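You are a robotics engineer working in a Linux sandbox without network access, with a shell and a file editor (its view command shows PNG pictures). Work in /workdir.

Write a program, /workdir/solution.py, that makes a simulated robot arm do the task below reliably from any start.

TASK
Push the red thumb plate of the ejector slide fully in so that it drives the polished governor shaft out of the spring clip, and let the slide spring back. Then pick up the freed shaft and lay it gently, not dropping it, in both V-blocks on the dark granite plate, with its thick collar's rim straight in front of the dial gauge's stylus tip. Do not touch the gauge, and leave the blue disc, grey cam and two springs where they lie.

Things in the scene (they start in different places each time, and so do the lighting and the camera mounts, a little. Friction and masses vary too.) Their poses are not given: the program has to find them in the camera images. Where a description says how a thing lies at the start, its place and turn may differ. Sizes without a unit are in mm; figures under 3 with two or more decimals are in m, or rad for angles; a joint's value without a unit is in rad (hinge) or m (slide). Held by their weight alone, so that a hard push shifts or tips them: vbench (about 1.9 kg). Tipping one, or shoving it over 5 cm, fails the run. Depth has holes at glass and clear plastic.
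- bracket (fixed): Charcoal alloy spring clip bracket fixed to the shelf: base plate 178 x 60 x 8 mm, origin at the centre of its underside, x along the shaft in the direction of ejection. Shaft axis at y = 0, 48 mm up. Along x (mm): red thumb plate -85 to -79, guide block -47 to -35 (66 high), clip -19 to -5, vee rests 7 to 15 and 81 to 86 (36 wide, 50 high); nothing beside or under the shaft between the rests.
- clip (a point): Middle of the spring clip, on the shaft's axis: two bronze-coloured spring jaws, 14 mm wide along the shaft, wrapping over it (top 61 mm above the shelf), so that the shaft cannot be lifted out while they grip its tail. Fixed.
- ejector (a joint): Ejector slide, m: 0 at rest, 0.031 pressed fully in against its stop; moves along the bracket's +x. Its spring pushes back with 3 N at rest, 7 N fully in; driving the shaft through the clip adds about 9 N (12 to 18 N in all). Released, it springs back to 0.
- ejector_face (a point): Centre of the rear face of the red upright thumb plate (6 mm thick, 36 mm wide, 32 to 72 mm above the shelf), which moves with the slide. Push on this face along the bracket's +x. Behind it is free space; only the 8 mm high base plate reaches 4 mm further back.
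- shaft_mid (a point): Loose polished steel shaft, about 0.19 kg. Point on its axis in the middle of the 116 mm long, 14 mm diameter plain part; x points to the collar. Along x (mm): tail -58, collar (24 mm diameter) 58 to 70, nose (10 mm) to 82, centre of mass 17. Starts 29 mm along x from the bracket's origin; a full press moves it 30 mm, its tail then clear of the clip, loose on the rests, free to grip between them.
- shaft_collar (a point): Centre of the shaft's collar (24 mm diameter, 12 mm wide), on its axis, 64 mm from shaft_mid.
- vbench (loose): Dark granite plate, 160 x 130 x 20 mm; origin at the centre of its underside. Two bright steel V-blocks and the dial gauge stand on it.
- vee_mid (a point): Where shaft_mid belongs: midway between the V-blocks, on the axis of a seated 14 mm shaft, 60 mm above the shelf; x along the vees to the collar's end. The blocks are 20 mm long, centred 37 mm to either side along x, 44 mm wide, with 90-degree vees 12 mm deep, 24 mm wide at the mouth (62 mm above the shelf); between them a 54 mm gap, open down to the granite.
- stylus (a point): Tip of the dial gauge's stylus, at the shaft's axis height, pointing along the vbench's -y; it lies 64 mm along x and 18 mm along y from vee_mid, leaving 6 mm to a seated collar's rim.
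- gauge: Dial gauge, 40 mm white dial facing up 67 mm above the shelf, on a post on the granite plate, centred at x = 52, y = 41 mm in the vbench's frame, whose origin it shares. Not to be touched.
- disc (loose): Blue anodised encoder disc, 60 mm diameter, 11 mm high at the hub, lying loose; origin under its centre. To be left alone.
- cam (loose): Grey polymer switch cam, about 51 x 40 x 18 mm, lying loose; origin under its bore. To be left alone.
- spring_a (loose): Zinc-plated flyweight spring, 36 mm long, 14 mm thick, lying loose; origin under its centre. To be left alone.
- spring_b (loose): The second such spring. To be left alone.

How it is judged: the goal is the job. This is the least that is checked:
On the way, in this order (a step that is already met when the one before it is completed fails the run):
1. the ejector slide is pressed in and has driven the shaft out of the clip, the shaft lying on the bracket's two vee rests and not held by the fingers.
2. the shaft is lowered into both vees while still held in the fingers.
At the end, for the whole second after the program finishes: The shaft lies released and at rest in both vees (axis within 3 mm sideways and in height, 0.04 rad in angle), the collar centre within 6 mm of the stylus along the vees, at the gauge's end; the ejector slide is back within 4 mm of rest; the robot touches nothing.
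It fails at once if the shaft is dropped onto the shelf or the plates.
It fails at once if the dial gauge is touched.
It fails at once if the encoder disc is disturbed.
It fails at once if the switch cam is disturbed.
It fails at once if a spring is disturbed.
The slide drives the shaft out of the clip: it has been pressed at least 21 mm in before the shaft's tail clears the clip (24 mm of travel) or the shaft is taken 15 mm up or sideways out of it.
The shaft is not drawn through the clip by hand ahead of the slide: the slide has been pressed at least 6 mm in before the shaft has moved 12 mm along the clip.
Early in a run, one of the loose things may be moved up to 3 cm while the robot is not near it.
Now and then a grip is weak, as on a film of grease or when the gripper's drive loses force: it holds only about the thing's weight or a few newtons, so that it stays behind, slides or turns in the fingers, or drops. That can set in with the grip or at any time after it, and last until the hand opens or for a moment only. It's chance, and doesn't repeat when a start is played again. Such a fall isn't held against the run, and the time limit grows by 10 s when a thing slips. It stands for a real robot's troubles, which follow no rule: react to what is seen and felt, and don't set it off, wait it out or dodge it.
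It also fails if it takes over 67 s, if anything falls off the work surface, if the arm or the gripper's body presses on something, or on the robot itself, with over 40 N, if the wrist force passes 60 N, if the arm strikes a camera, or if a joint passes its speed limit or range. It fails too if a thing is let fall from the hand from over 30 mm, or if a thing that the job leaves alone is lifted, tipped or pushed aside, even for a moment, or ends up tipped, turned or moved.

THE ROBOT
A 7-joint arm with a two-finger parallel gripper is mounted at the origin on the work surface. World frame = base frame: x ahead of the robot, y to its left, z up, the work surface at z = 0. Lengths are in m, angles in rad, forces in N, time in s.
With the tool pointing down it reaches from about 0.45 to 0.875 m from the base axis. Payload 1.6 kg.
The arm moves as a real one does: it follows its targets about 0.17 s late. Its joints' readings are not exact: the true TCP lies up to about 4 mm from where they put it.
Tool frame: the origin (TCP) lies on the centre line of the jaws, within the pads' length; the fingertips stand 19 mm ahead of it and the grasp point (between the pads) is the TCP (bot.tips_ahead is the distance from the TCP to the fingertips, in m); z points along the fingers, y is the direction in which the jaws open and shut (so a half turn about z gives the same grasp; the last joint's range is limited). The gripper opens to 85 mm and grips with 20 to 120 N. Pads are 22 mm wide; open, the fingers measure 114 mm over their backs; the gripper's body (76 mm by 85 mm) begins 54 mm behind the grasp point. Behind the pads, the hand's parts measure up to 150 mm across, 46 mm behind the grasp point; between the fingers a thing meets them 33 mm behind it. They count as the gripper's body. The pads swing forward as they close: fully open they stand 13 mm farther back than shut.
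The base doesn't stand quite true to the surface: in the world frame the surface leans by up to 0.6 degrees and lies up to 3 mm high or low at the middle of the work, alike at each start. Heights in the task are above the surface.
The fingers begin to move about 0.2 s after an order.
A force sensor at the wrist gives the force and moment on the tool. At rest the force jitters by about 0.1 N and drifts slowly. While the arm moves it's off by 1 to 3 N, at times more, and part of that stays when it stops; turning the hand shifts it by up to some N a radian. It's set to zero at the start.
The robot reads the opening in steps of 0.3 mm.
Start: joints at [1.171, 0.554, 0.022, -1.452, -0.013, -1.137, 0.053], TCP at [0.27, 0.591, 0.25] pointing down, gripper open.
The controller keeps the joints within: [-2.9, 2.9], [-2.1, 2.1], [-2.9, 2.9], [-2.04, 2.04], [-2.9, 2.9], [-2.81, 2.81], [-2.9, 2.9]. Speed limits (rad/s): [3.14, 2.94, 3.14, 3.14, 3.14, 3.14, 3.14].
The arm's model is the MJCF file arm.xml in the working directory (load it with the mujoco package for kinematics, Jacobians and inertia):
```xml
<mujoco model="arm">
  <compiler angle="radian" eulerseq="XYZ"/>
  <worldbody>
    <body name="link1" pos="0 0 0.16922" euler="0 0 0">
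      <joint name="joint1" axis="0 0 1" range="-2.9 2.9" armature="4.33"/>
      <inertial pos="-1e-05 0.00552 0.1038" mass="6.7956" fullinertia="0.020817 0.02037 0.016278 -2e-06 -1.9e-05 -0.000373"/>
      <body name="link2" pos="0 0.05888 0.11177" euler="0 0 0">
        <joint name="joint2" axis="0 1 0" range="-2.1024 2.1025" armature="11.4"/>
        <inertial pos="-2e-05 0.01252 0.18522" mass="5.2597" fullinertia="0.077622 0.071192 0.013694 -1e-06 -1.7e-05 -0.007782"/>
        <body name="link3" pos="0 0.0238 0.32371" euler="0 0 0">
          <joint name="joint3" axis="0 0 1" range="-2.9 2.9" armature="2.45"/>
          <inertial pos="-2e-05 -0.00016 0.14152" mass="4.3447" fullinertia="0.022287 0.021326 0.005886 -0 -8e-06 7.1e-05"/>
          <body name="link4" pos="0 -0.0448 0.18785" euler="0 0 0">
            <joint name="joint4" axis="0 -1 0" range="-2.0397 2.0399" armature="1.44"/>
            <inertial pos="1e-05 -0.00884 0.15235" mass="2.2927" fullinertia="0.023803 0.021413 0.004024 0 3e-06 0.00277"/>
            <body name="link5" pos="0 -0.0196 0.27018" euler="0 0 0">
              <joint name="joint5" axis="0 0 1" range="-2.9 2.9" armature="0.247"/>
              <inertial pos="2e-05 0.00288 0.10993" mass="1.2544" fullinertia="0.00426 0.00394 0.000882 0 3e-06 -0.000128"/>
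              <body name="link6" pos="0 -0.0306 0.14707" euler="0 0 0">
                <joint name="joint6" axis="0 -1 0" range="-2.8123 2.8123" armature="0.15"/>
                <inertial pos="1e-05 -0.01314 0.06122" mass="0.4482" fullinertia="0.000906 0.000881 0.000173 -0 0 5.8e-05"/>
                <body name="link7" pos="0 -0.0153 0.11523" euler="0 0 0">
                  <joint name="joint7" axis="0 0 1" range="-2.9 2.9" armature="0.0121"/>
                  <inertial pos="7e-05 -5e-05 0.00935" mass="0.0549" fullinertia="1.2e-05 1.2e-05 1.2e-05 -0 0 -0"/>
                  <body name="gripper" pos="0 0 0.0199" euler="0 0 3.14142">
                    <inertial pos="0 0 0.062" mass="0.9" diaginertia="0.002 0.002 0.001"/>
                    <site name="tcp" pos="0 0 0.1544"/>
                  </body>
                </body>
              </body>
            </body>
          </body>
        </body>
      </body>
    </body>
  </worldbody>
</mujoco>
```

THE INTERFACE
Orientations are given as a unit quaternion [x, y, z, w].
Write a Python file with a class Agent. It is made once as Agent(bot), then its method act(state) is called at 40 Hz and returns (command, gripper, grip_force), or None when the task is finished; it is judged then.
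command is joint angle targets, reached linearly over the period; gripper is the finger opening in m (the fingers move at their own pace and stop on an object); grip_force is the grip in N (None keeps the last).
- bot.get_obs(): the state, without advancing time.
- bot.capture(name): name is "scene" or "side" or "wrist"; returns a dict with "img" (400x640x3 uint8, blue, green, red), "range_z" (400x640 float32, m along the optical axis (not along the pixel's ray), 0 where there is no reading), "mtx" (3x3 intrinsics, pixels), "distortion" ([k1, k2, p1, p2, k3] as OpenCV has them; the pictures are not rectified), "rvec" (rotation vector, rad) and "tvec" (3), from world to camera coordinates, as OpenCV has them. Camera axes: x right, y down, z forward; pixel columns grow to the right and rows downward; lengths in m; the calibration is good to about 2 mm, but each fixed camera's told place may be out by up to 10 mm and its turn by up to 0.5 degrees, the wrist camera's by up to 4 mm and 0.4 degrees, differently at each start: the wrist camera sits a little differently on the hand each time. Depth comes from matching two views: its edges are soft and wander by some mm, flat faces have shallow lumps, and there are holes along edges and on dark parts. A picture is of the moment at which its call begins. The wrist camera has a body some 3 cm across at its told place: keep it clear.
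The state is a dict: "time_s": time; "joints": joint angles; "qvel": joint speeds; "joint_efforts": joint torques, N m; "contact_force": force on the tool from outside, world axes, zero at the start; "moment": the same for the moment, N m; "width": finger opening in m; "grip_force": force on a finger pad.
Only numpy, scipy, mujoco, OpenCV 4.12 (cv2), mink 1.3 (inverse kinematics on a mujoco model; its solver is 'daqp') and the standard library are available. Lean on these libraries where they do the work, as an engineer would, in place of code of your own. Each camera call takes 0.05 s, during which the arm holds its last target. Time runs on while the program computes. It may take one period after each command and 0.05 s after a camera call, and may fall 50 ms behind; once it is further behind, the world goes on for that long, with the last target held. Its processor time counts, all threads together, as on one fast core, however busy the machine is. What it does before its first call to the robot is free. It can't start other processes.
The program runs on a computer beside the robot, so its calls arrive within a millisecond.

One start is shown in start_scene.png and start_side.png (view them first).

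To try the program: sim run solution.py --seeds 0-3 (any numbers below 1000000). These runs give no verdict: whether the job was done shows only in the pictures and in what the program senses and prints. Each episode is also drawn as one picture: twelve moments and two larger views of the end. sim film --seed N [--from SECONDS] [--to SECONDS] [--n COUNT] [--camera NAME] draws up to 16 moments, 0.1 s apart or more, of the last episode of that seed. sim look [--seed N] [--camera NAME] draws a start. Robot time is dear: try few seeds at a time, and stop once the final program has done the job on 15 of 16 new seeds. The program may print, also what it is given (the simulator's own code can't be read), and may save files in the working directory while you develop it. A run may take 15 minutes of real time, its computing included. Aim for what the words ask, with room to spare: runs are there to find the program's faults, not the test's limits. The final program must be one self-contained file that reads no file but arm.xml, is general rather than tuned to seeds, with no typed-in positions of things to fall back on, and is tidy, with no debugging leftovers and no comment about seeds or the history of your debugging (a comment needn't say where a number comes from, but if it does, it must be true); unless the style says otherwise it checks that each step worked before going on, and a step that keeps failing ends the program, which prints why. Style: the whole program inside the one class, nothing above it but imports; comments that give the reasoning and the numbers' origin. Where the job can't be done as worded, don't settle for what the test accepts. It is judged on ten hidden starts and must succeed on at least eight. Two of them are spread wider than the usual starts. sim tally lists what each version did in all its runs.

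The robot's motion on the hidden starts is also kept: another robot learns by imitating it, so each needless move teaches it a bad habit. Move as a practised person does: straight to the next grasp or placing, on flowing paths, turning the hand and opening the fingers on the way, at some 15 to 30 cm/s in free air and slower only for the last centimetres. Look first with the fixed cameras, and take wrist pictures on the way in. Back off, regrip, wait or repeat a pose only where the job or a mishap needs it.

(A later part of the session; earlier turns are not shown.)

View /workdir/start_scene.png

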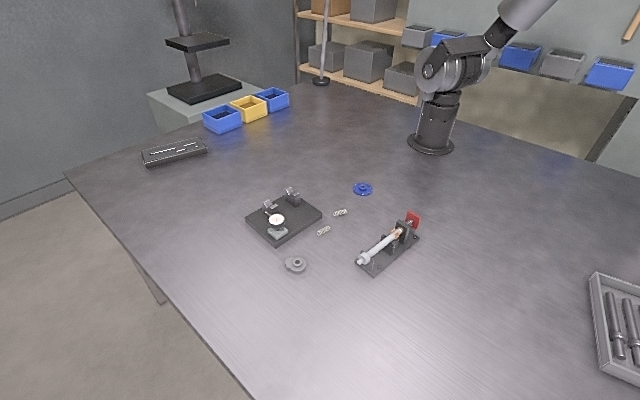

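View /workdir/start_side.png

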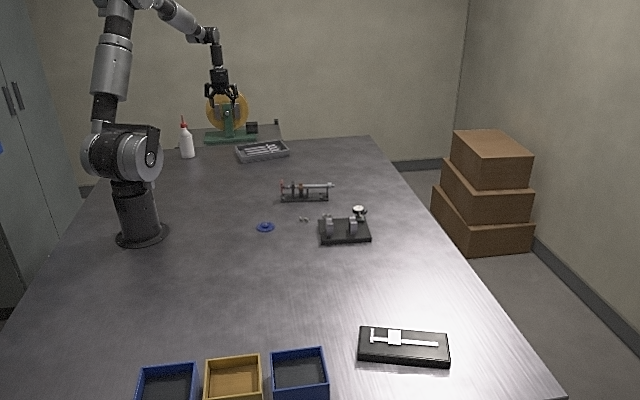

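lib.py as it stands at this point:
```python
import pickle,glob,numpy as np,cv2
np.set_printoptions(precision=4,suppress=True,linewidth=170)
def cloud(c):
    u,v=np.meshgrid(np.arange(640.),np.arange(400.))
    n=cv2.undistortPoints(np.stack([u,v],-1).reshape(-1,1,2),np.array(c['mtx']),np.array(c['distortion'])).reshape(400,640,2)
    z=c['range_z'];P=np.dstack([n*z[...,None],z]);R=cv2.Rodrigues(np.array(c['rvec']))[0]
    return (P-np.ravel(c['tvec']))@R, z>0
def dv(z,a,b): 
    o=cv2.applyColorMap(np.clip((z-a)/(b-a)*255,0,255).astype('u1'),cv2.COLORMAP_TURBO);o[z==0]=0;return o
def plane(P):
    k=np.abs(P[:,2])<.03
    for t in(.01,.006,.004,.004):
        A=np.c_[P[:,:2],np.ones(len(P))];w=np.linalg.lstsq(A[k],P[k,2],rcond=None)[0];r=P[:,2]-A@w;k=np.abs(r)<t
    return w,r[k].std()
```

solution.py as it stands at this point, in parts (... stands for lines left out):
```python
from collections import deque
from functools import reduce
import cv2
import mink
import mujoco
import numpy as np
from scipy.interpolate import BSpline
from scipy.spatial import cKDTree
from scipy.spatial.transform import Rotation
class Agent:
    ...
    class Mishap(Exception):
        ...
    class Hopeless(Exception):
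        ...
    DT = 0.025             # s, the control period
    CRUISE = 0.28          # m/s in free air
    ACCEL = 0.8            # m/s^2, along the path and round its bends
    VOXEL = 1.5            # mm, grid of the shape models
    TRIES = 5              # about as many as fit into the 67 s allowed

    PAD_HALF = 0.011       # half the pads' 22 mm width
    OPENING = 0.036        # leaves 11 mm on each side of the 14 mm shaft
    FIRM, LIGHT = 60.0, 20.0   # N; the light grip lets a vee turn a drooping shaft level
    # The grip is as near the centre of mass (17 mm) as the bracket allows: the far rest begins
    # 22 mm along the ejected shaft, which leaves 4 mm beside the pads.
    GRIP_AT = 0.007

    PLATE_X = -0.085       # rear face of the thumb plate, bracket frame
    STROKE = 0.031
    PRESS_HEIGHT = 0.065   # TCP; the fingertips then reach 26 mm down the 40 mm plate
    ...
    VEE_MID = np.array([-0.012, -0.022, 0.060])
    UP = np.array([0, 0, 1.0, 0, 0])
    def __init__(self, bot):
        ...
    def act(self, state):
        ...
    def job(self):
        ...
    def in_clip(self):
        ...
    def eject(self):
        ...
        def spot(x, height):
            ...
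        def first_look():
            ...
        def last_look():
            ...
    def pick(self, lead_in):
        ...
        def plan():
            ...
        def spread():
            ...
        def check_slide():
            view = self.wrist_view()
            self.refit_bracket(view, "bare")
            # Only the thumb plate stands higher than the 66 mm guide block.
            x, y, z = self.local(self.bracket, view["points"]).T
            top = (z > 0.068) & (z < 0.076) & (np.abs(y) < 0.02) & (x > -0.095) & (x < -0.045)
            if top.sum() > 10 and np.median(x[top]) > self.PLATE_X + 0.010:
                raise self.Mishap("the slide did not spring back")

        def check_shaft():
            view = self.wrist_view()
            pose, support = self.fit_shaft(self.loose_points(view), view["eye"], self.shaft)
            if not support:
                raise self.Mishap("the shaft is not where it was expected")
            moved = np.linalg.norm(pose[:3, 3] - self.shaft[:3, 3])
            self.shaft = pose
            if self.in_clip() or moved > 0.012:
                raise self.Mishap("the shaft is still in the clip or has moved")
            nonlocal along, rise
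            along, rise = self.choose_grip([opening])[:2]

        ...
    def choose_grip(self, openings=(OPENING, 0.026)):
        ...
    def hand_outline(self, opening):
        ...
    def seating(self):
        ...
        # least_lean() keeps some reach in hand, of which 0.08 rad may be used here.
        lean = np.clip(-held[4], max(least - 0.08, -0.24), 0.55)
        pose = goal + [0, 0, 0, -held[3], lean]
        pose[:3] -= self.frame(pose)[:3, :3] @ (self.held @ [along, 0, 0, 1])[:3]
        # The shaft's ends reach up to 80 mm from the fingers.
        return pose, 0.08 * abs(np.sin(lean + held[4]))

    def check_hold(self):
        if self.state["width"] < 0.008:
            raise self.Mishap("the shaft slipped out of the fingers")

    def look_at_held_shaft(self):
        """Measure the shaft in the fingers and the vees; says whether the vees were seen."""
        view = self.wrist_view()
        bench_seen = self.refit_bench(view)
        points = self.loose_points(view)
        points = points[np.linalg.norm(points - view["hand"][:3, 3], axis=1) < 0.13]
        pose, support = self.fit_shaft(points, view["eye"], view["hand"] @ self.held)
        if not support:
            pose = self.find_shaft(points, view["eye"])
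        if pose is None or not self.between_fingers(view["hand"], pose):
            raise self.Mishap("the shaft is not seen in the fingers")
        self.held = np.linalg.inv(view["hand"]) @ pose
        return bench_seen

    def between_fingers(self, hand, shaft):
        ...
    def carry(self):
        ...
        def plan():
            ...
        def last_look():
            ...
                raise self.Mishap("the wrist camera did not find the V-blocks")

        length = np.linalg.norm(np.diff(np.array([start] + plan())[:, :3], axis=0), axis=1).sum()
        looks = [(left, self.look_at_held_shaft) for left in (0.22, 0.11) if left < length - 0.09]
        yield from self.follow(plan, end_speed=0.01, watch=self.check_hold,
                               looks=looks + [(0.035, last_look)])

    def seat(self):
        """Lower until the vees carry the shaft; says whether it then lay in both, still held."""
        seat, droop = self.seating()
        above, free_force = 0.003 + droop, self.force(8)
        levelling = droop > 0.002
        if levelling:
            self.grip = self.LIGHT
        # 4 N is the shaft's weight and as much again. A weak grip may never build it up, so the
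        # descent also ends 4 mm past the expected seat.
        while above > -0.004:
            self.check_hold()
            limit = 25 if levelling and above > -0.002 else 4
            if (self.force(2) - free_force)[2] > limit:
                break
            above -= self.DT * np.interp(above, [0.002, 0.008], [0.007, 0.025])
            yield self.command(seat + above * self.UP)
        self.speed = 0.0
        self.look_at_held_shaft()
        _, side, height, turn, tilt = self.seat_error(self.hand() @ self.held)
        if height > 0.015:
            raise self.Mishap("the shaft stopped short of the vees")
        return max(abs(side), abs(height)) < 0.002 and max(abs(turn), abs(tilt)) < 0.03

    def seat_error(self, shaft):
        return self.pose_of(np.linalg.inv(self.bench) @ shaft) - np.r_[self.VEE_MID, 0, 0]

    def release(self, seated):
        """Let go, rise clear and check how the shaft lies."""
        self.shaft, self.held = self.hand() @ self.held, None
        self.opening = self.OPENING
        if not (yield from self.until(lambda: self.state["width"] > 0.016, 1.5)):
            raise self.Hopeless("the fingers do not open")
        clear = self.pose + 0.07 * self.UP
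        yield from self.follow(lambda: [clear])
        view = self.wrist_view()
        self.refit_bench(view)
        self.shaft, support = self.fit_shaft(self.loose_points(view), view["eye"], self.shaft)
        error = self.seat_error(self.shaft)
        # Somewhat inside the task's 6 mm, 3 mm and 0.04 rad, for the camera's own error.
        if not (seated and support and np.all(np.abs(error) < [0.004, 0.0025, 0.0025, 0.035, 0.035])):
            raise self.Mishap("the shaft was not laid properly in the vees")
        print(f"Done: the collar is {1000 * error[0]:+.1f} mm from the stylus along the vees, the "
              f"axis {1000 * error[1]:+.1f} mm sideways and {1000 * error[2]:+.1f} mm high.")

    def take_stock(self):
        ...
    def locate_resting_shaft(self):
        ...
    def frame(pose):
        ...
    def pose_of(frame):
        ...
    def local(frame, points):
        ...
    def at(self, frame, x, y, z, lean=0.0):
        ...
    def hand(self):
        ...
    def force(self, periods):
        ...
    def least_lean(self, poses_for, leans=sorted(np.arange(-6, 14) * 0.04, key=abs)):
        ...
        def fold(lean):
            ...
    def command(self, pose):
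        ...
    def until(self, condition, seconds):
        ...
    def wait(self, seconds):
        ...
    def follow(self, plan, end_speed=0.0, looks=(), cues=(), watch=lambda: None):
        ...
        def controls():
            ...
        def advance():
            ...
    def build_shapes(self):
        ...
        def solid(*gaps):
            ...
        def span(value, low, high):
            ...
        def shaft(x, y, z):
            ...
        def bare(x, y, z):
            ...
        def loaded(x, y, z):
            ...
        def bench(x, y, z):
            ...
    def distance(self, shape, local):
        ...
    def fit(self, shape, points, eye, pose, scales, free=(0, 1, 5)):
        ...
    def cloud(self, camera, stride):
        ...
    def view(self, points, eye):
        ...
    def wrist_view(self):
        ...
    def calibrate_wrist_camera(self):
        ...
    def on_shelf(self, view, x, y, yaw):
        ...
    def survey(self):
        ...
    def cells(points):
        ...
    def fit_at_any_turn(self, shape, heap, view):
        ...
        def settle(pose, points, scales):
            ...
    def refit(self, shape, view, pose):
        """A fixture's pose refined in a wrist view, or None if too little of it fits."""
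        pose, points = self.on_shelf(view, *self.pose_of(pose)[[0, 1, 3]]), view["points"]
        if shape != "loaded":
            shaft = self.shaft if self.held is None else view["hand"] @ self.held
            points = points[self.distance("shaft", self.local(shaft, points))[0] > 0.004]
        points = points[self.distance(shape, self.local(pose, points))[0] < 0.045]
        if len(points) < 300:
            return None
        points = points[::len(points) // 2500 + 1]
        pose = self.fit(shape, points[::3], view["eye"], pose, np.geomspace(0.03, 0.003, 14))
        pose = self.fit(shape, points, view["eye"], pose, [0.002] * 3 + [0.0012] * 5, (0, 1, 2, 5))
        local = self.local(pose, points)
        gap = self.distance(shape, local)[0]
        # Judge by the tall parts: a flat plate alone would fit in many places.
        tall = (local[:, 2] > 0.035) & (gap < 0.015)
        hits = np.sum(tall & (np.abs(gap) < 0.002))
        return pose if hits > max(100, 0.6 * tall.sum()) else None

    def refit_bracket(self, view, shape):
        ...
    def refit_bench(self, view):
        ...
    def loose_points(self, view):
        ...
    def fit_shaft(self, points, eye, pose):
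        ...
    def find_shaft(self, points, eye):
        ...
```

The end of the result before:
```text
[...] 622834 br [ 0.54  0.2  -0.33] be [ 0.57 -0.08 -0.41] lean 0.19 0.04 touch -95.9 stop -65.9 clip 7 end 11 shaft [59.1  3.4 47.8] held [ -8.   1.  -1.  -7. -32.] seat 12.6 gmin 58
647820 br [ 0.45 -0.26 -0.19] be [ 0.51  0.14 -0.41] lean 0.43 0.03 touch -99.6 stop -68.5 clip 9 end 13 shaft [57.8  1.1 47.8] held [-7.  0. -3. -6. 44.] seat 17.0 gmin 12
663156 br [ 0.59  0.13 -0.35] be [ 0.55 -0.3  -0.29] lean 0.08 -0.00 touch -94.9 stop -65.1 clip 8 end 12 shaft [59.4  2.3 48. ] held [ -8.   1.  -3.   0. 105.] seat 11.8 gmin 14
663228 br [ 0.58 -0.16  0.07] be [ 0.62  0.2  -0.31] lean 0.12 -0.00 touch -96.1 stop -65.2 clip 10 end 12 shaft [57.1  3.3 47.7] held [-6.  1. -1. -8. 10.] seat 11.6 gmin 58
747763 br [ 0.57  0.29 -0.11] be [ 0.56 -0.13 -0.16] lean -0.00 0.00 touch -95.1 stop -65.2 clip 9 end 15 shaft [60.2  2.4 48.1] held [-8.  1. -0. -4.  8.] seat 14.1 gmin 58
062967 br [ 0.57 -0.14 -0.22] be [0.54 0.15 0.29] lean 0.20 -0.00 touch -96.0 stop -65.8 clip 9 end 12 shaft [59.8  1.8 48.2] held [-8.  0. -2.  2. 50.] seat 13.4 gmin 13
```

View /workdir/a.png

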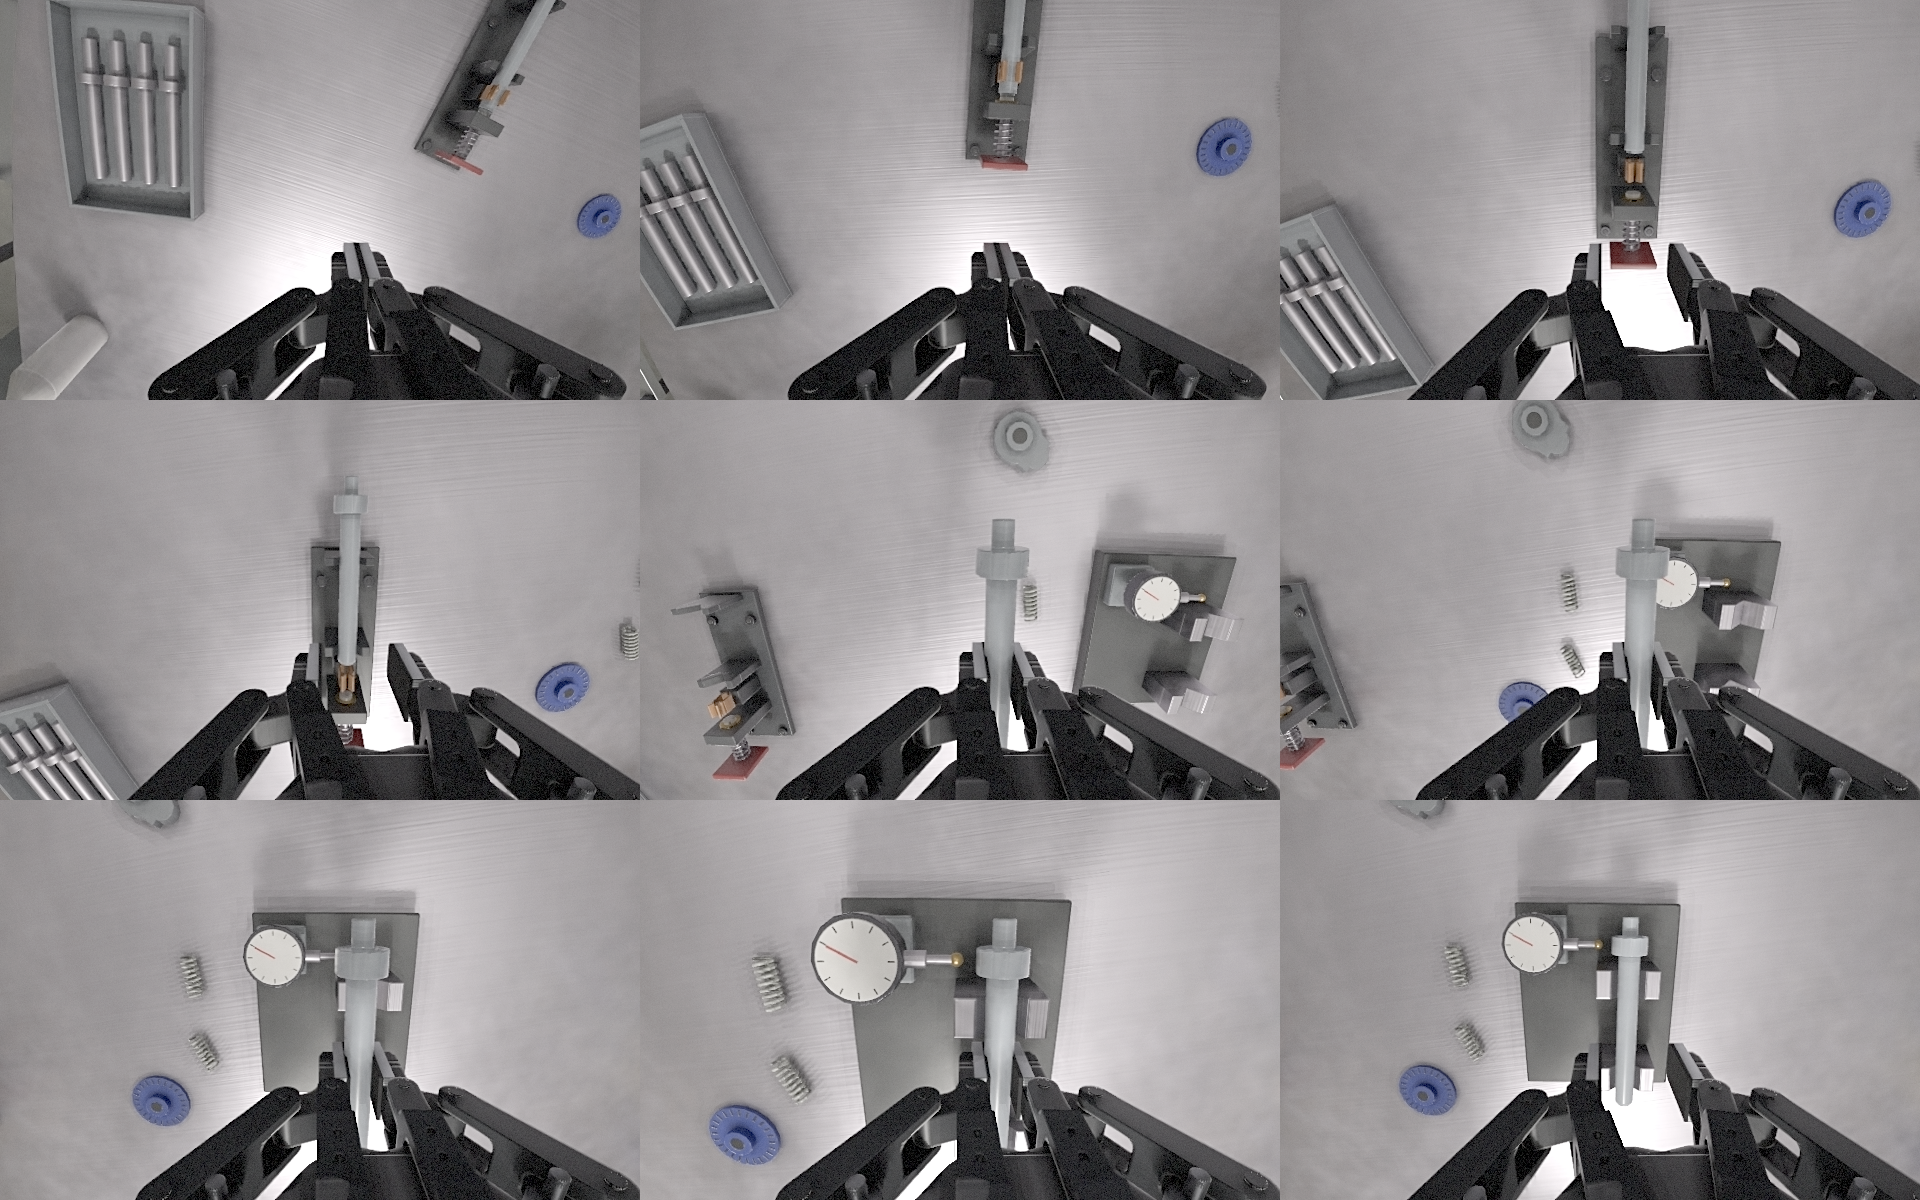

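```bash
cd /workdir; cat > gr.py <<'E'
from lib import *
import sys
from solution import Agent as A
for t in sys.argv[1:]:
    L=pickle.load(open(glob.glob('data/r_*%s*'%t)[0],'rb'))['log'];last=None;print(t)
    for l in L:
        st=l['st'];k=(l['ph'].split('/')[0],round(st['grip_force']/8) if l['held'] is not None else 0,None if l['held'] is None else tuple((A.pose_of(l['held'])*1e3).round()))
        if k!=last:print('  %.2f'%st['time_s'],l['ph'],'w%.1f g%.0f z%.0f'%(st['width']*1e3,st['grip_force'],l['hand'][2,3]*1e3),None if k[2] is None else np.array(k[2]))
        last=k
E
python3 gr.py 647820 663156 062967
cat > off3.py <<'E'
from lib import *
from solution import Agent
class Bot:
    def capture(s,n):return s.d[n]
b=Bot();a=Agent(b);a.clutter=np.zeros((100,200),bool)
for f in sorted(glob.glob('data/r_*'))[-6:]:
    d=pickle.load(open(f,'rb'));a.camera_shift=d['shift'];w=[l for l in d['log'] if l['ph']=='pick/until'][0];ref=np.linalg.inv(w['sh']@a.frame([-.059,0,-.048,0,0]));o=[]
    for i,(n,c,st) in enumerate(d['caps'][2:6]):
        l=[l for l in d['log'] if l['st']['time_s']==st['time_s']][0]
        a.bracket,a.bench,a.held,a.state,a.shaft=l['br'],l['be'],l['held'],st,w['sh']
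        b.d={n:c};v=a.wrist_view();r=a.refit('loaded' if i<2 else 'bare',v,l['br']);o.append(None if r is None else (a.pose_of(ref@r)[:4]*1e3).round(1))
    print(*o)
E
python3 off3.py
```

```text
647820
  0.00 eject/follow w85.5 g0 z250 None
  5.90 pick/follow w0.0 g6 z63 None
  8.43 carry/follow w12.0 g60 z47 [ -7.  -0.  -1.  -0. -39.]
  9.68 carry/follow w12.0 g58 z150 [ -6.   0.  -1.  -1. -33.]
  10.07 carry/follow w12.0 g58 z143 [ -6.   0.  -1.  -4. -31.]
  10.15 carry/follow w13.4 g14 z140 [ -6.   0.  -1.  -4. -31.]
  10.20 carry/follow w12.0 g59 z138 [ -6.   0.  -1.  -4. -31.]
  10.45 carry/follow w12.0 g59 z120 [-7.  0. -3. -6. 44.]
  10.95 seat w12.0 g59 z68 [-7.  0. -3. -6. 44.]
  11.62 release/until w12.0 g60 z60 None
  12.70  w36.0 g0 z125 None
663156
  0.00 eject/follow w85.5 g0 z250 None
  4.28 pick/follow w-0.0 g8 z61 None
  6.70 carry/follow w12.3 g61 z45 [-7.  0. -1. -0.  1.]
  6.72 carry/follow w12.3 g58 z45 [-7.  0. -1. -0.  1.]
  8.18 carry/follow w12.0 g58 z156 [-7.  1. -1. -2.  8.]
  8.57 carry/follow w12.0 g58 z142 [-7.  1. -1. -0.  6.]
  8.80 carry/follow w12.6 g46 z131 [-7.  1. -1. -0.  6.]
  8.82 carry/follow w13.2 g21 z129 [-7.  1. -1. -0.  6.]
  8.85 carry/follow w13.4 g15 z127 [-7.  1. -1. -0.  6.]
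  8.90 carry/follow w12.0 g60 z123 [-7.  1. -1. -0.  6.]
  8.95 carry/follow w12.0 g59 z117 [ -8.   1.  -3.   0. 105.]
  9.47 seat w12.0 g59 z64 [ -8.   1.  -3.   0. 105.]
  10.03 release/until w12.0 g60 z60 None
  11.10  w36.0 g0 z125 None
062967
  0.00 eject/follow w85.5 g0 z250 None
  5.25 pick/follow w-0.0 g7 z65 None
  7.70 carry/follow w12.0 g58 z49 [-7.  0. -1.  0.  1.]
  7.95 carry/follow w12.3 g47 z52 [-7.  0. -1.  0.  1.]
  7.97 carry/follow w13.2 g20 z54 [-7.  0. -1.  0.  1.]
  8.03 carry/follow w12.0 g60 z60 [-7.  0. -1.  0.  1.]
  8.72 carry/follow w12.0 g60 z148 [-8.  0. -2.  1. 50.]
  9.12 carry/follow w12.0 g60 z148 [-8.  0. -2.  3. 51.]
  9.50 carry/follow w12.0 g60 z124 [-8.  0. -2.  2. 50.]
  9.95 seat w12.0 g60 z70 [-8.  0. -2.  2. 50.]
  10.55 release/until w12.0 g60 z62 None
  11.62  w36.0 g0 z127 None
[-1.4 -4.8  0.7 13.4] [ 0.2 -4.3  0.3 19.3] [ 0.  -3.4  0.1  1.1] [ 0.3 -0.1 -0.1 -6.2]
[-0.3 -2.8  0.9  6.6] [ 0.6 -5.1  0.3  2.4] [ 1.3 -3.   0.1  5.2] [ 1.5 -0.9 -0.  -0.7]
[-1.8 -2.5 -0.7  7.1] [-0.2 -2.3 -0.4 -3. ] [-0.2 -2.3 -0.2 -5.7] [ 0.3  0.1 -0.2  1.4]
[ 0.  -1.3  0.1  6.8] [ 1.7 -3.2  0.3 13. ] [ 1.9 -2.9  0.3  8.8] [ 2.1 -0.6  0.3 -5.2]
[-1.7 -3.5 -1.3  5.6] [-0.2 -2.9 -0.6  7.1] [-1.  -2.7 -0.4  8.2] [-1.1 -0.7 -0.4  2.8]
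[-2.  -2.8 -0.2  2.6] [-0.7 -3.  -0.5  8.8] [-0.6 -2.1 -0.3  2.7] [-0.7 -0.8 -0.1  8.3]
```

```bash
cd /workdir; cat > off3.py <<'E'
from lib import *
from solution import Agent
class Bot:
    def capture(s,n):return s.d[n]
b=Bot();a=Agent(b);a.clutter=np.zeros((100,200),bool)
for f in sorted(glob.glob('data/r_*'))[-6:]:
    d=pickle.load(open(f,'rb'));a.camera_shift=d['shift'];w=[l for l in d['log'] if l['ph']=='pick/until'][0];ref=np.linalg.inv(w['sh']@a.frame([-.059,0,-.048,0,0]));print()
    for i,(n,c,st) in enumerate(d['caps'][2:]):
        l=[l for l in d['log'] if l['st']['time_s']==st['time_s']][0]
        a.bracket,a.bench,a.held,a.state,a.shaft=l['br'],l['be'],l['held'],st,w['sh']
        if i==6:ref=np.linalg.inv(d['log'][-1]['be'])
        b.d={n:c};v=a.wrist_view();r=a.refit('loaded' if i<2 else 'bare',v,l['br']) if i<4 else a.refit('bench',v,l['be'])
        if i>=4:ref=np.linalg.inv(d['log'][-1]['be'])
        print(i,None if r is None else (a.pose_of(ref@r)[:4]*1e3).round(1),'slope',(ref[:2,:2]@v['plane'][:2]*1e3).round(1),'eye',(a.local(v['hand'],v['eye'])*1e3).round(1),'qv',st['qvel'].round(2))
E
python3 off3.py
```

```text

0 [-1.4 -4.8  0.7 13.4] slope [ 8.2 -0.6] eye [ 80.6  16.8 123.6] qv [-0.43 -0.04  0.   -0.26  0.14  0.15  0.33]
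1 [ 0.2 -4.3  0.3 19.3] slope [ 6.9 -2.9] eye [ 80.6  16.8 123.6] qv [-0.25  0.09 -0.   -0.25  0.12  0.33  0.11]
2 [ 0.  -3.4  0.1  1.1] slope [ 6.6 -2.1] eye [ 80.6  16.8 123.6] qv [-0.21  0.15 -0.    0.43 -0.24 -0.11 -0.03]
3 [ 0.3 -0.1 -0.1 -6.2] slope [ 7.  -0.9] eye [ 80.6  16.8 123.6] qv [-0.14  0.24 -0.    0.17 -0.12  0.18 -0.02]
4 [-3.7  0.1  0.3 -9.2] slope [ 6.9 -0.8] eye [ 80.6  16.8 123.6] qv [-0.43 -0.15  0.   -0.19 -0.01 -0.   -0.36]
5 [-1.6  0.1  0.2 -5.5] slope [ 7.4 -1. ] eye [ 80.6  16.8 123.6] qv [-0.43 -0.08 -0.   -0.17 -0.02  0.11 -0.33]
6 [-1.4 -0.3 -0.  -1.8] slope [ 7.5 -1.4] eye [ 80.6  16.8 123.6] qv [-0.19  0.17  0.   -0.15 -0.    0.32 -0.16]
7 [-0.4  0.4 -0.1 -3. ] slope [ 7.7 -1.2] eye [ 80.6  16.8 123.6] qv [0.   0.01 0.   0.   0.   0.02 0.  ]
8 [ 0.  -0.2  0.  -2.8] slope [ 7.5 -1.7] eye [ 80.6  16.8 123.6] qv [-0.   -0.05  0.    0.02  0.   -0.09  0.  ]

0 [-0.3 -2.8  0.9  6.6] slope [ 8.6 -7.6] eye [ 75.   17.2 123.6] qv [-0.5  -0.   -0.   -0.18 -0.06  0.06 -0.04]
1 [ 0.6 -5.1  0.3  2.4] slope [ 7.4 -9.3] eye [ 75.   17.2 123.6] qv [-0.3   0.12 -0.   -0.21 -0.06  0.26  0.02]
2 [ 1.3 -3.   0.1  5.2] slope [ 7.2 -6.7] eye [ 75.   17.2 123.6] qv [ 0.04  0.    0.    0.28  0.17  0.29 -0.07]
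3 [ 1.5 -0.9 -0.  -0.7] slope [ 7.2 -3. ] eye [ 75.   17.2 123.6] qv [ 0.06  0.16  0.    0.08  0.11  0.42 -0.02]
4 [  4.5   1.8  -0.5 -12.8] slope [7.4 0.7] eye [ 75.   17.2 123.6] qv [ 0.49 -0.05 -0.   -0.06  0.03 -0.    0.6 ]
5 [  2.    1.3  -0.2 -14.1] slope [7.3 1.6] eye [ 75.   17.2 123.6] qv [ 0.57 -0.05  0.   -0.2   0.02  0.18  0.7 ]
6 [  0.3   1.1  -0.2 -17.6] slope [6.5 2.4] eye [ 75.   17.2 123.6] qv [ 0.26  0.15 -0.   -0.15  0.01  0.32  0.3 ]
7 [ -0.    0.5  -0.3 -10.5] slope [6.8 4.1] eye [ 75.   17.2 123.6] qv [ 0.    0.01 -0.    0.   -0.01  0.    0.  ]
8 [ 0.1  0.5 -0.1 -6.5] slope [7.  4.2] eye [ 75.   17.2 123.6] qv [-0.   -0.06  0.    0.03  0.01 -0.1  -0.01]

0 [-1.8 -2.5 -0.7  7.1] slope [3.7 4. ] eye [ 77.   16.5 123.6] qv [-0.43 -0.05 -0.   -0.23  0.05  0.15  0.27]
1 [-0.2 -2.3 -0.4 -3. ] slope [4.4 4. ] eye [ 77.   16.5 123.6] qv [-0.23  0.12 -0.   -0.22  0.05  0.35  0.15]
2 [-0.2 -2.3 -0.2 -5.7] slope [5.  4.3] eye [ 77.   16.5 123.6] qv [-0.23  0.23  0.    0.56 -0.12 -0.24 -0.13]
3 [ 0.3  0.1 -0.2  1.4] slope [5.  4.4] eye [ 77.   16.5 123.6] qv [-0.14  0.28 -0.    0.28 -0.06  0.02 -0.08]
4 [-2.4  0.8 -0.8 -8. ] slope [5.1 2.7] eye [ 77.   16.5 123.6] qv [-0.44 -0.05 -0.   -0.1   0.    0.04 -0.47]
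5 [ -0.8   0.4  -0.4 -11.7] slope [5.3 2.1] eye [ 77.   16.5 123.6] qv [-0.42  0.05  0.   -0.06  0.01  0.12 -0.41]
6 [-0.5 -0.2 -0.1  3.7] slope [5.3 1.7] eye [ 77.   16.5 123.6] qv [-0.21  0.15 -0.   -0.09  0.01  0.25 -0.21]
7 [  0.7   0.1   0.  -21.9] slope [4.5 2.7] eye [ 77.   16.5 123.6] qv [0.   0.01 0.   0.   0.   0.01 0.  ]
8 [ 0.   0.   0.  -0.5] slope [5.  2.9] eye [ 77.   16.5 123.6] qv [-0.   -0.05 -0.    0.02 -0.   -0.08  0.01]

0 [ 0.  -1.3  0.1  6.8] slope [4.5 0.3] eye [ 77.1  16.3 123.6] qv [-0.48 -0.01 -0.   -0.17 -0.03  0.13 -0.09]
1 [ 1.7 -3.2  0.3 13. ] slope [ 4.6 -0.4] eye [ 77.1  16.4 123.6] qv [-0.29  0.09 -0.   -0.18 -0.03  0.26 -0.05]
2 [ 1.9 -2.9  0.3  8.8] slope [5.1 0.4] eye [ 77.1  16.3 123.6] qv [ 0.1   0.23  0.    0.6   0.08 -0.19  0.03]
3 [ 2.1 -0.6  0.3 -5.2] slope [4.8 1.5] eye [ 77.1  16.4 123.6] qv [ 0.06  0.28 -0.    0.28  0.04  0.11  0.06]
4 [ 3.3 -0.   0.8  1.2] slope [4.4 4.8] eye [ 77.1  16.4 123.6] qv [ 0.43 -0.07  0.   -0.1   0.    0.02  0.68]
5 [ 1.6  0.3  0.4 -3.6] slope [4.8 5.8] eye [ 77.1  16.4 123.6] qv [ 0.41 -0.   -0.    0.   -0.01  0.    0.7 ]
6 [  0.3   0.6   0.  -10. ] slope [5.  6.5] eye [ 77.1  16.3 123.6] qv [ 0.2   0.14  0.   -0.11 -0.01  0.26  0.34]
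7 [-0.2 -0.5 -0.4 -2.1] slope [5.1 6.5] eye [ 77.1  16.4 123.6] qv [-0.    0.01 -0.   -0.   -0.01 -0.    0.  ]
8 [ 0.1  0.1 -0.   2.2] slope [5.  6.5] eye [ 77.1  16.4 123.6] qv [ 0.   -0.04 -0.    0.02  0.   -0.08 -0.  ]

0 [-1.7 -3.5 -1.3  5.6] slope [2.8 5. ] eye [ 77.9  17.6 123.6] qv [-0.37 -0.04 -0.   -0.25  0.    0.22  0.45]
1 [-0.2 -2.9 -0.6  7.1] slope [4.  5.1] eye [ 77.9  17.6 123.6] qv [-0.18  0.11 -0.   -0.25  0.    0.36  0.28]
2 [-1.  -2.7 -0.4  8.2] slope [4.3 5.3] eye [ 77.9  17.6 123.6] qv [-0.27  0.27  0.    0.66 -0.   -0.39 -0.25]
3 [-1.1 -0.7 -0.4  2.8] slope [4.2 4.9] eye [ 77.9  17.6 123.6] qv [-0.15  0.3  -0.    0.34  0.   -0.03 -0.14]
4 [-2.6  0.8 -0.9 -2.1] slope [4.9 3.3] eye [ 77.9  17.6 123.6] qv [-0.42 -0.13  0.   -0.25 -0.    0.13 -0.38]
5 [-1.1  0.4 -0.5 -3.9] slope [5.2 3.1] eye [ 77.9  17.6 123.6] qv [-0.42 -0.06  0.   -0.19 -0.    0.15 -0.38]
6 [-1.2 -0.2 -0.   5.2] slope [5.  2.5] eye [ 77.9  17.6 123.6] qv [-0.22  0.11  0.   -0.18 -0.    0.32 -0.2 ]
7 [ 0.1 -0.3  0.1  1.6] slope [4.6 2.7] eye [ 77.9  17.6 123.6] qv [-0.    0.01  0.    0.    0.    0.01 -0.  ]
8 [ 0.1  0.   0.  -0.1] slope [5.  2.4] eye [ 77.9  17.6 123.6] qv [ 0.   -0.05 -0.    0.03  0.   -0.09  0.  ]

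0 [-2.  -2.8 -0.2  2.6] slope [ 3.9 -2.5] eye [ 77.7  15.1 123.6] qv [-0.5  -0.01  0.   -0.18  0.01  0.09  0.  ]
1 [-0.7 -3.  -0.5  8.8] slope [ 3.7 -2.8] eye [ 77.7  15.1 123.6] qv [-0.3   0.11  0.   -0.18 -0.    0.26 -0.01]
2 [-0.6 -2.1 -0.3  2.7] slope [ 3.2 -2. ] eye [ 77.7  15.1 123.6] qv [-0.01  0.19 -0.    0.51 -0.01 -0.02 -0.  ]
3 [-0.7 -0.8 -0.1  8.3] slope [ 3.2 -0.8] eye [ 77.7  15.1 123.6] qv [-0.01  0.26  0.    0.25 -0.01  0.2   0.03]
4 [ 2.6  0.4  0.  -9.6] slope [ 2.6 -2.3] eye [ 77.7  15.1 123.6] qv [ 0.42 -0.14 -0.   -0.2  -0.    0.06 -0.03]
5 [  1.3   0.8   0.  -12.6] slope [ 2.4 -1.9] eye [ 77.7  15.2 123.6] qv [ 0.42 -0.15 -0.   -0.35 -0.    0.3  -0.03]
6 [ 0.5  0.6  0.  -5.9] slope [ 2.5 -1.4] eye [ 77.7  15.1 123.6] qv [ 0.2   0.11 -0.   -0.21  0.    0.37 -0.  ]
7 [  0.9   1.    0.  -15.6] slope [ 2.4 -1.3] eye [ 77.7  15.2 123.6] qv [ 0.    0.01 -0.    0.   -0.    0.    0.  ]
8 [ 0.1  0.2 -0.   0.9] slope [ 2.4 -1.6] eye [ 77.7  15.2 123.6] qv [-0.   -0.05 -0.    0.03 -0.   -0.09  0.  ]
```

```bash
cd /workdir; python3 - <<'E'
s=open('solution.py').read()
def rep(a,b):
    global s
    assert s.count(a)==1,a;s=s.replace(a,b)
def between(a,b,new):
    global s
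    i=s.index(a);j=s.index(b,i) if b else len(s);s=s[:i]+new+s[j:]
rep('''            view = self.wrist_view()
            pose, support = self.fit_shaft(self.loose_points(view), view["eye"], self.shaft)
''','''            nonlocal along, rise
            view = self.wrist_view()
            self.refit_bracket(view, "bare")
            pose, support = self.fit_shaft(self.loose_points(view), view["eye"], self.shaft)
''')
rep('''            nonlocal along, rise
            along, rise =''','''            along, rise =''')
rep('''            self.refit_bench(view)
            points = self.loose_points(view)
            pose = self.find''','''            self.refit_bracket(view, "bare")
            self.refit_bench(view)
            points = self.loose_points(view)
            pose = self.find''')
rep('''    def check_hold(self):
        if self.state["width"] < 0.008:
            raise self.Mishap("the shaft slipped out of the fingers")
''','''    def check_hold(self):
        if self.state["width"] < 0.008:
            raise self.Mishap("the shaft slipped out of the fingers")
        if self.grip == self.FIRM and self.state["grip_force"] < 0.5 * self.FIRM:
            self.grip = self.HARD
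''')
rep('''    FIRM, LIGHT = 60.0, 20.0   # N; the light grip lets a vee turn a drooping shaft level
''','''    # Grips, N: the light one lets a vee turn a drooping shaft level, the hard one answers a
    # grip that is felt to fade.
    LIGHT, FIRM, HARD = 20.0, 60.0, 120.0
''')
between("    def seat(self)","    def seat_error",'''    def seat(self):
        """Lower until the vees carry the shaft; says whether it then lay in both, still held."""
        seat, droop = self.seating()
        free_force, level = self.force(8), seat[2]
        for _ in range(2):
            # A drooping shaft meets one vee early and is pressed on until it has turned level.
            levelling = droop > 0.002
            if levelling:
                self.grip = self.LIGHT
            # 3.5 N is the shaft's weight and nearly as much again. A weak grip may never build
            # it up, so the descent also ends 4 mm past the expected seat.
            while (above := self.pose[2] - level) > -0.004:
                self.check_hold()
                limit = 25 if levelling and above > -0.002 else 3.5
                if (self.force(2) - free_force)[2] > limit:
                    break
                speed = np.interp(above, [0.002, 0.008], [0.006, 0.025])
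                yield self.command(self.pose - speed * self.DT * self.UP)
            # Take back the lead the target has over the arm, which would only add pressure.
            yield self.command(self.pose + 0.0007 * self.UP)
            self.speed = 0.0
            self.look_at_held_shaft()
            _, side, height, turn, tilt = self.seat_error(self.hand() @ self.held)
            if abs(side) < 0.0025 and abs(height) < 0.002 and abs(turn) < 0.04 and abs(tilt) < 0.03:
                return True
            # The shaft has shifted in the fingers since the last picture.
            along = self.local(self.held, np.zeros(3))[0]
            level, droop = self.hand()[2, 3] - height + along * np.sin(tilt), 0.08 * abs(tilt)
        if height > 0.015:
            raise self.Mishap("the shaft stopped short of the vees")
        return False

''')
open('solution.py','w').write(s)
E
cat > off4.py <<'E'
from lib import *
import time
src=open('solution.py').read()
class Bot:
    def capture(s,n):return s.d[n]
D=[pickle.load(open(f,'rb')) for f in sorted(glob.glob('data/r_*'))[-6:]]
for name,reps in [('base',[]),('all',[('// 2500 + 1','// 25000 + 1'),('points[::3]','points[::len(points)//800+1]')]),('all,2mm',[('// 2500 + 1','// 25000 + 1'),('[0.0012] * 5','[0.002] * 5')]),('all,graze',[('// 2500 + 1','// 25000 + 1'),('step < 11','step < 6')]),('all,nograze',[('// 2500 + 1','// 25000 + 1'),('step < 11','step < 25')])]:
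  s=src
  for x,y in reps:s=s.replace(x,y)
  g={};exec(s,g);b=Bot();a=g['Agent'](b);a.clutter=np.zeros((100,200),bool);E=[];T=[]
  for d in D:
    a.camera_shift=d['shift'];n,c,st=d['caps'][-1];L=d['log'][-1];a.state=st;b.d={n:c};v=a.wrist_view();a.held=None;a.bracket=L['br'];a.shaft=L['sh'];a.bench=L['be']
    sh,_=a.fit_shaft(a.loose_points(v),v['eye'],L['sh']);e=[]
    for n,c,st in d['caps'][-3:]:
        l=[l for l in d['log'] if l['st']['time_s']==st['time_s']][0];a.held=l['held'];a.state=st;b.d={n:c};a.bench=l['be'];v=a.wrist_view();t=time.time();a.refit_bench(v);T.append(time.time()-t);e+=list(a.seat_error(sh)[[0,1,3]]*1e3)
    E.append(e)
  print(name,np.mean(E,0).round(1),np.std(E,0).round(1),'%.3f'%max(T))
E
python3 off4.py
```

```text
base [ 0.2  0.2 -1.3 -0.2  1.2 -9.5 -0.2  0.7 -6.1] [0.2 0.3 6.3 0.5 0.9 9.8 0.5 0.7 6.9] 0.025
all [ 0.2  0.1 -1.1 -0.2  1.1 -8.7 -0.2  0.6 -5.5] [0.1 0.4 8.4 0.4 0.8 9.1 0.5 0.4 6.3] 0.048
all,2mm [ 0.2 -0.4  3.1 -0.2  1.  -8.4 -0.3  0.6 -5.8] [ 0.1  1.1 12.5  0.4  0.8  8.7  0.5  0.5  7.2] 0.044
all,graze [  0.1   0.3  -5.   -0.2   1.1 -12.8  -0.3   0.6  -4.6] [ 0.3  0.5 10.5  0.5  0.9 10.1  0.6  0.6 17.2] 0.038
all,nograze [-0.1 -0.2  1.5 -0.3  0.7 -3.9 -0.4  0.2 -1.7] [0.2 0.5 7.9 0.4 0.7 7.7 0.5 0.5 6.4] 0.051
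```

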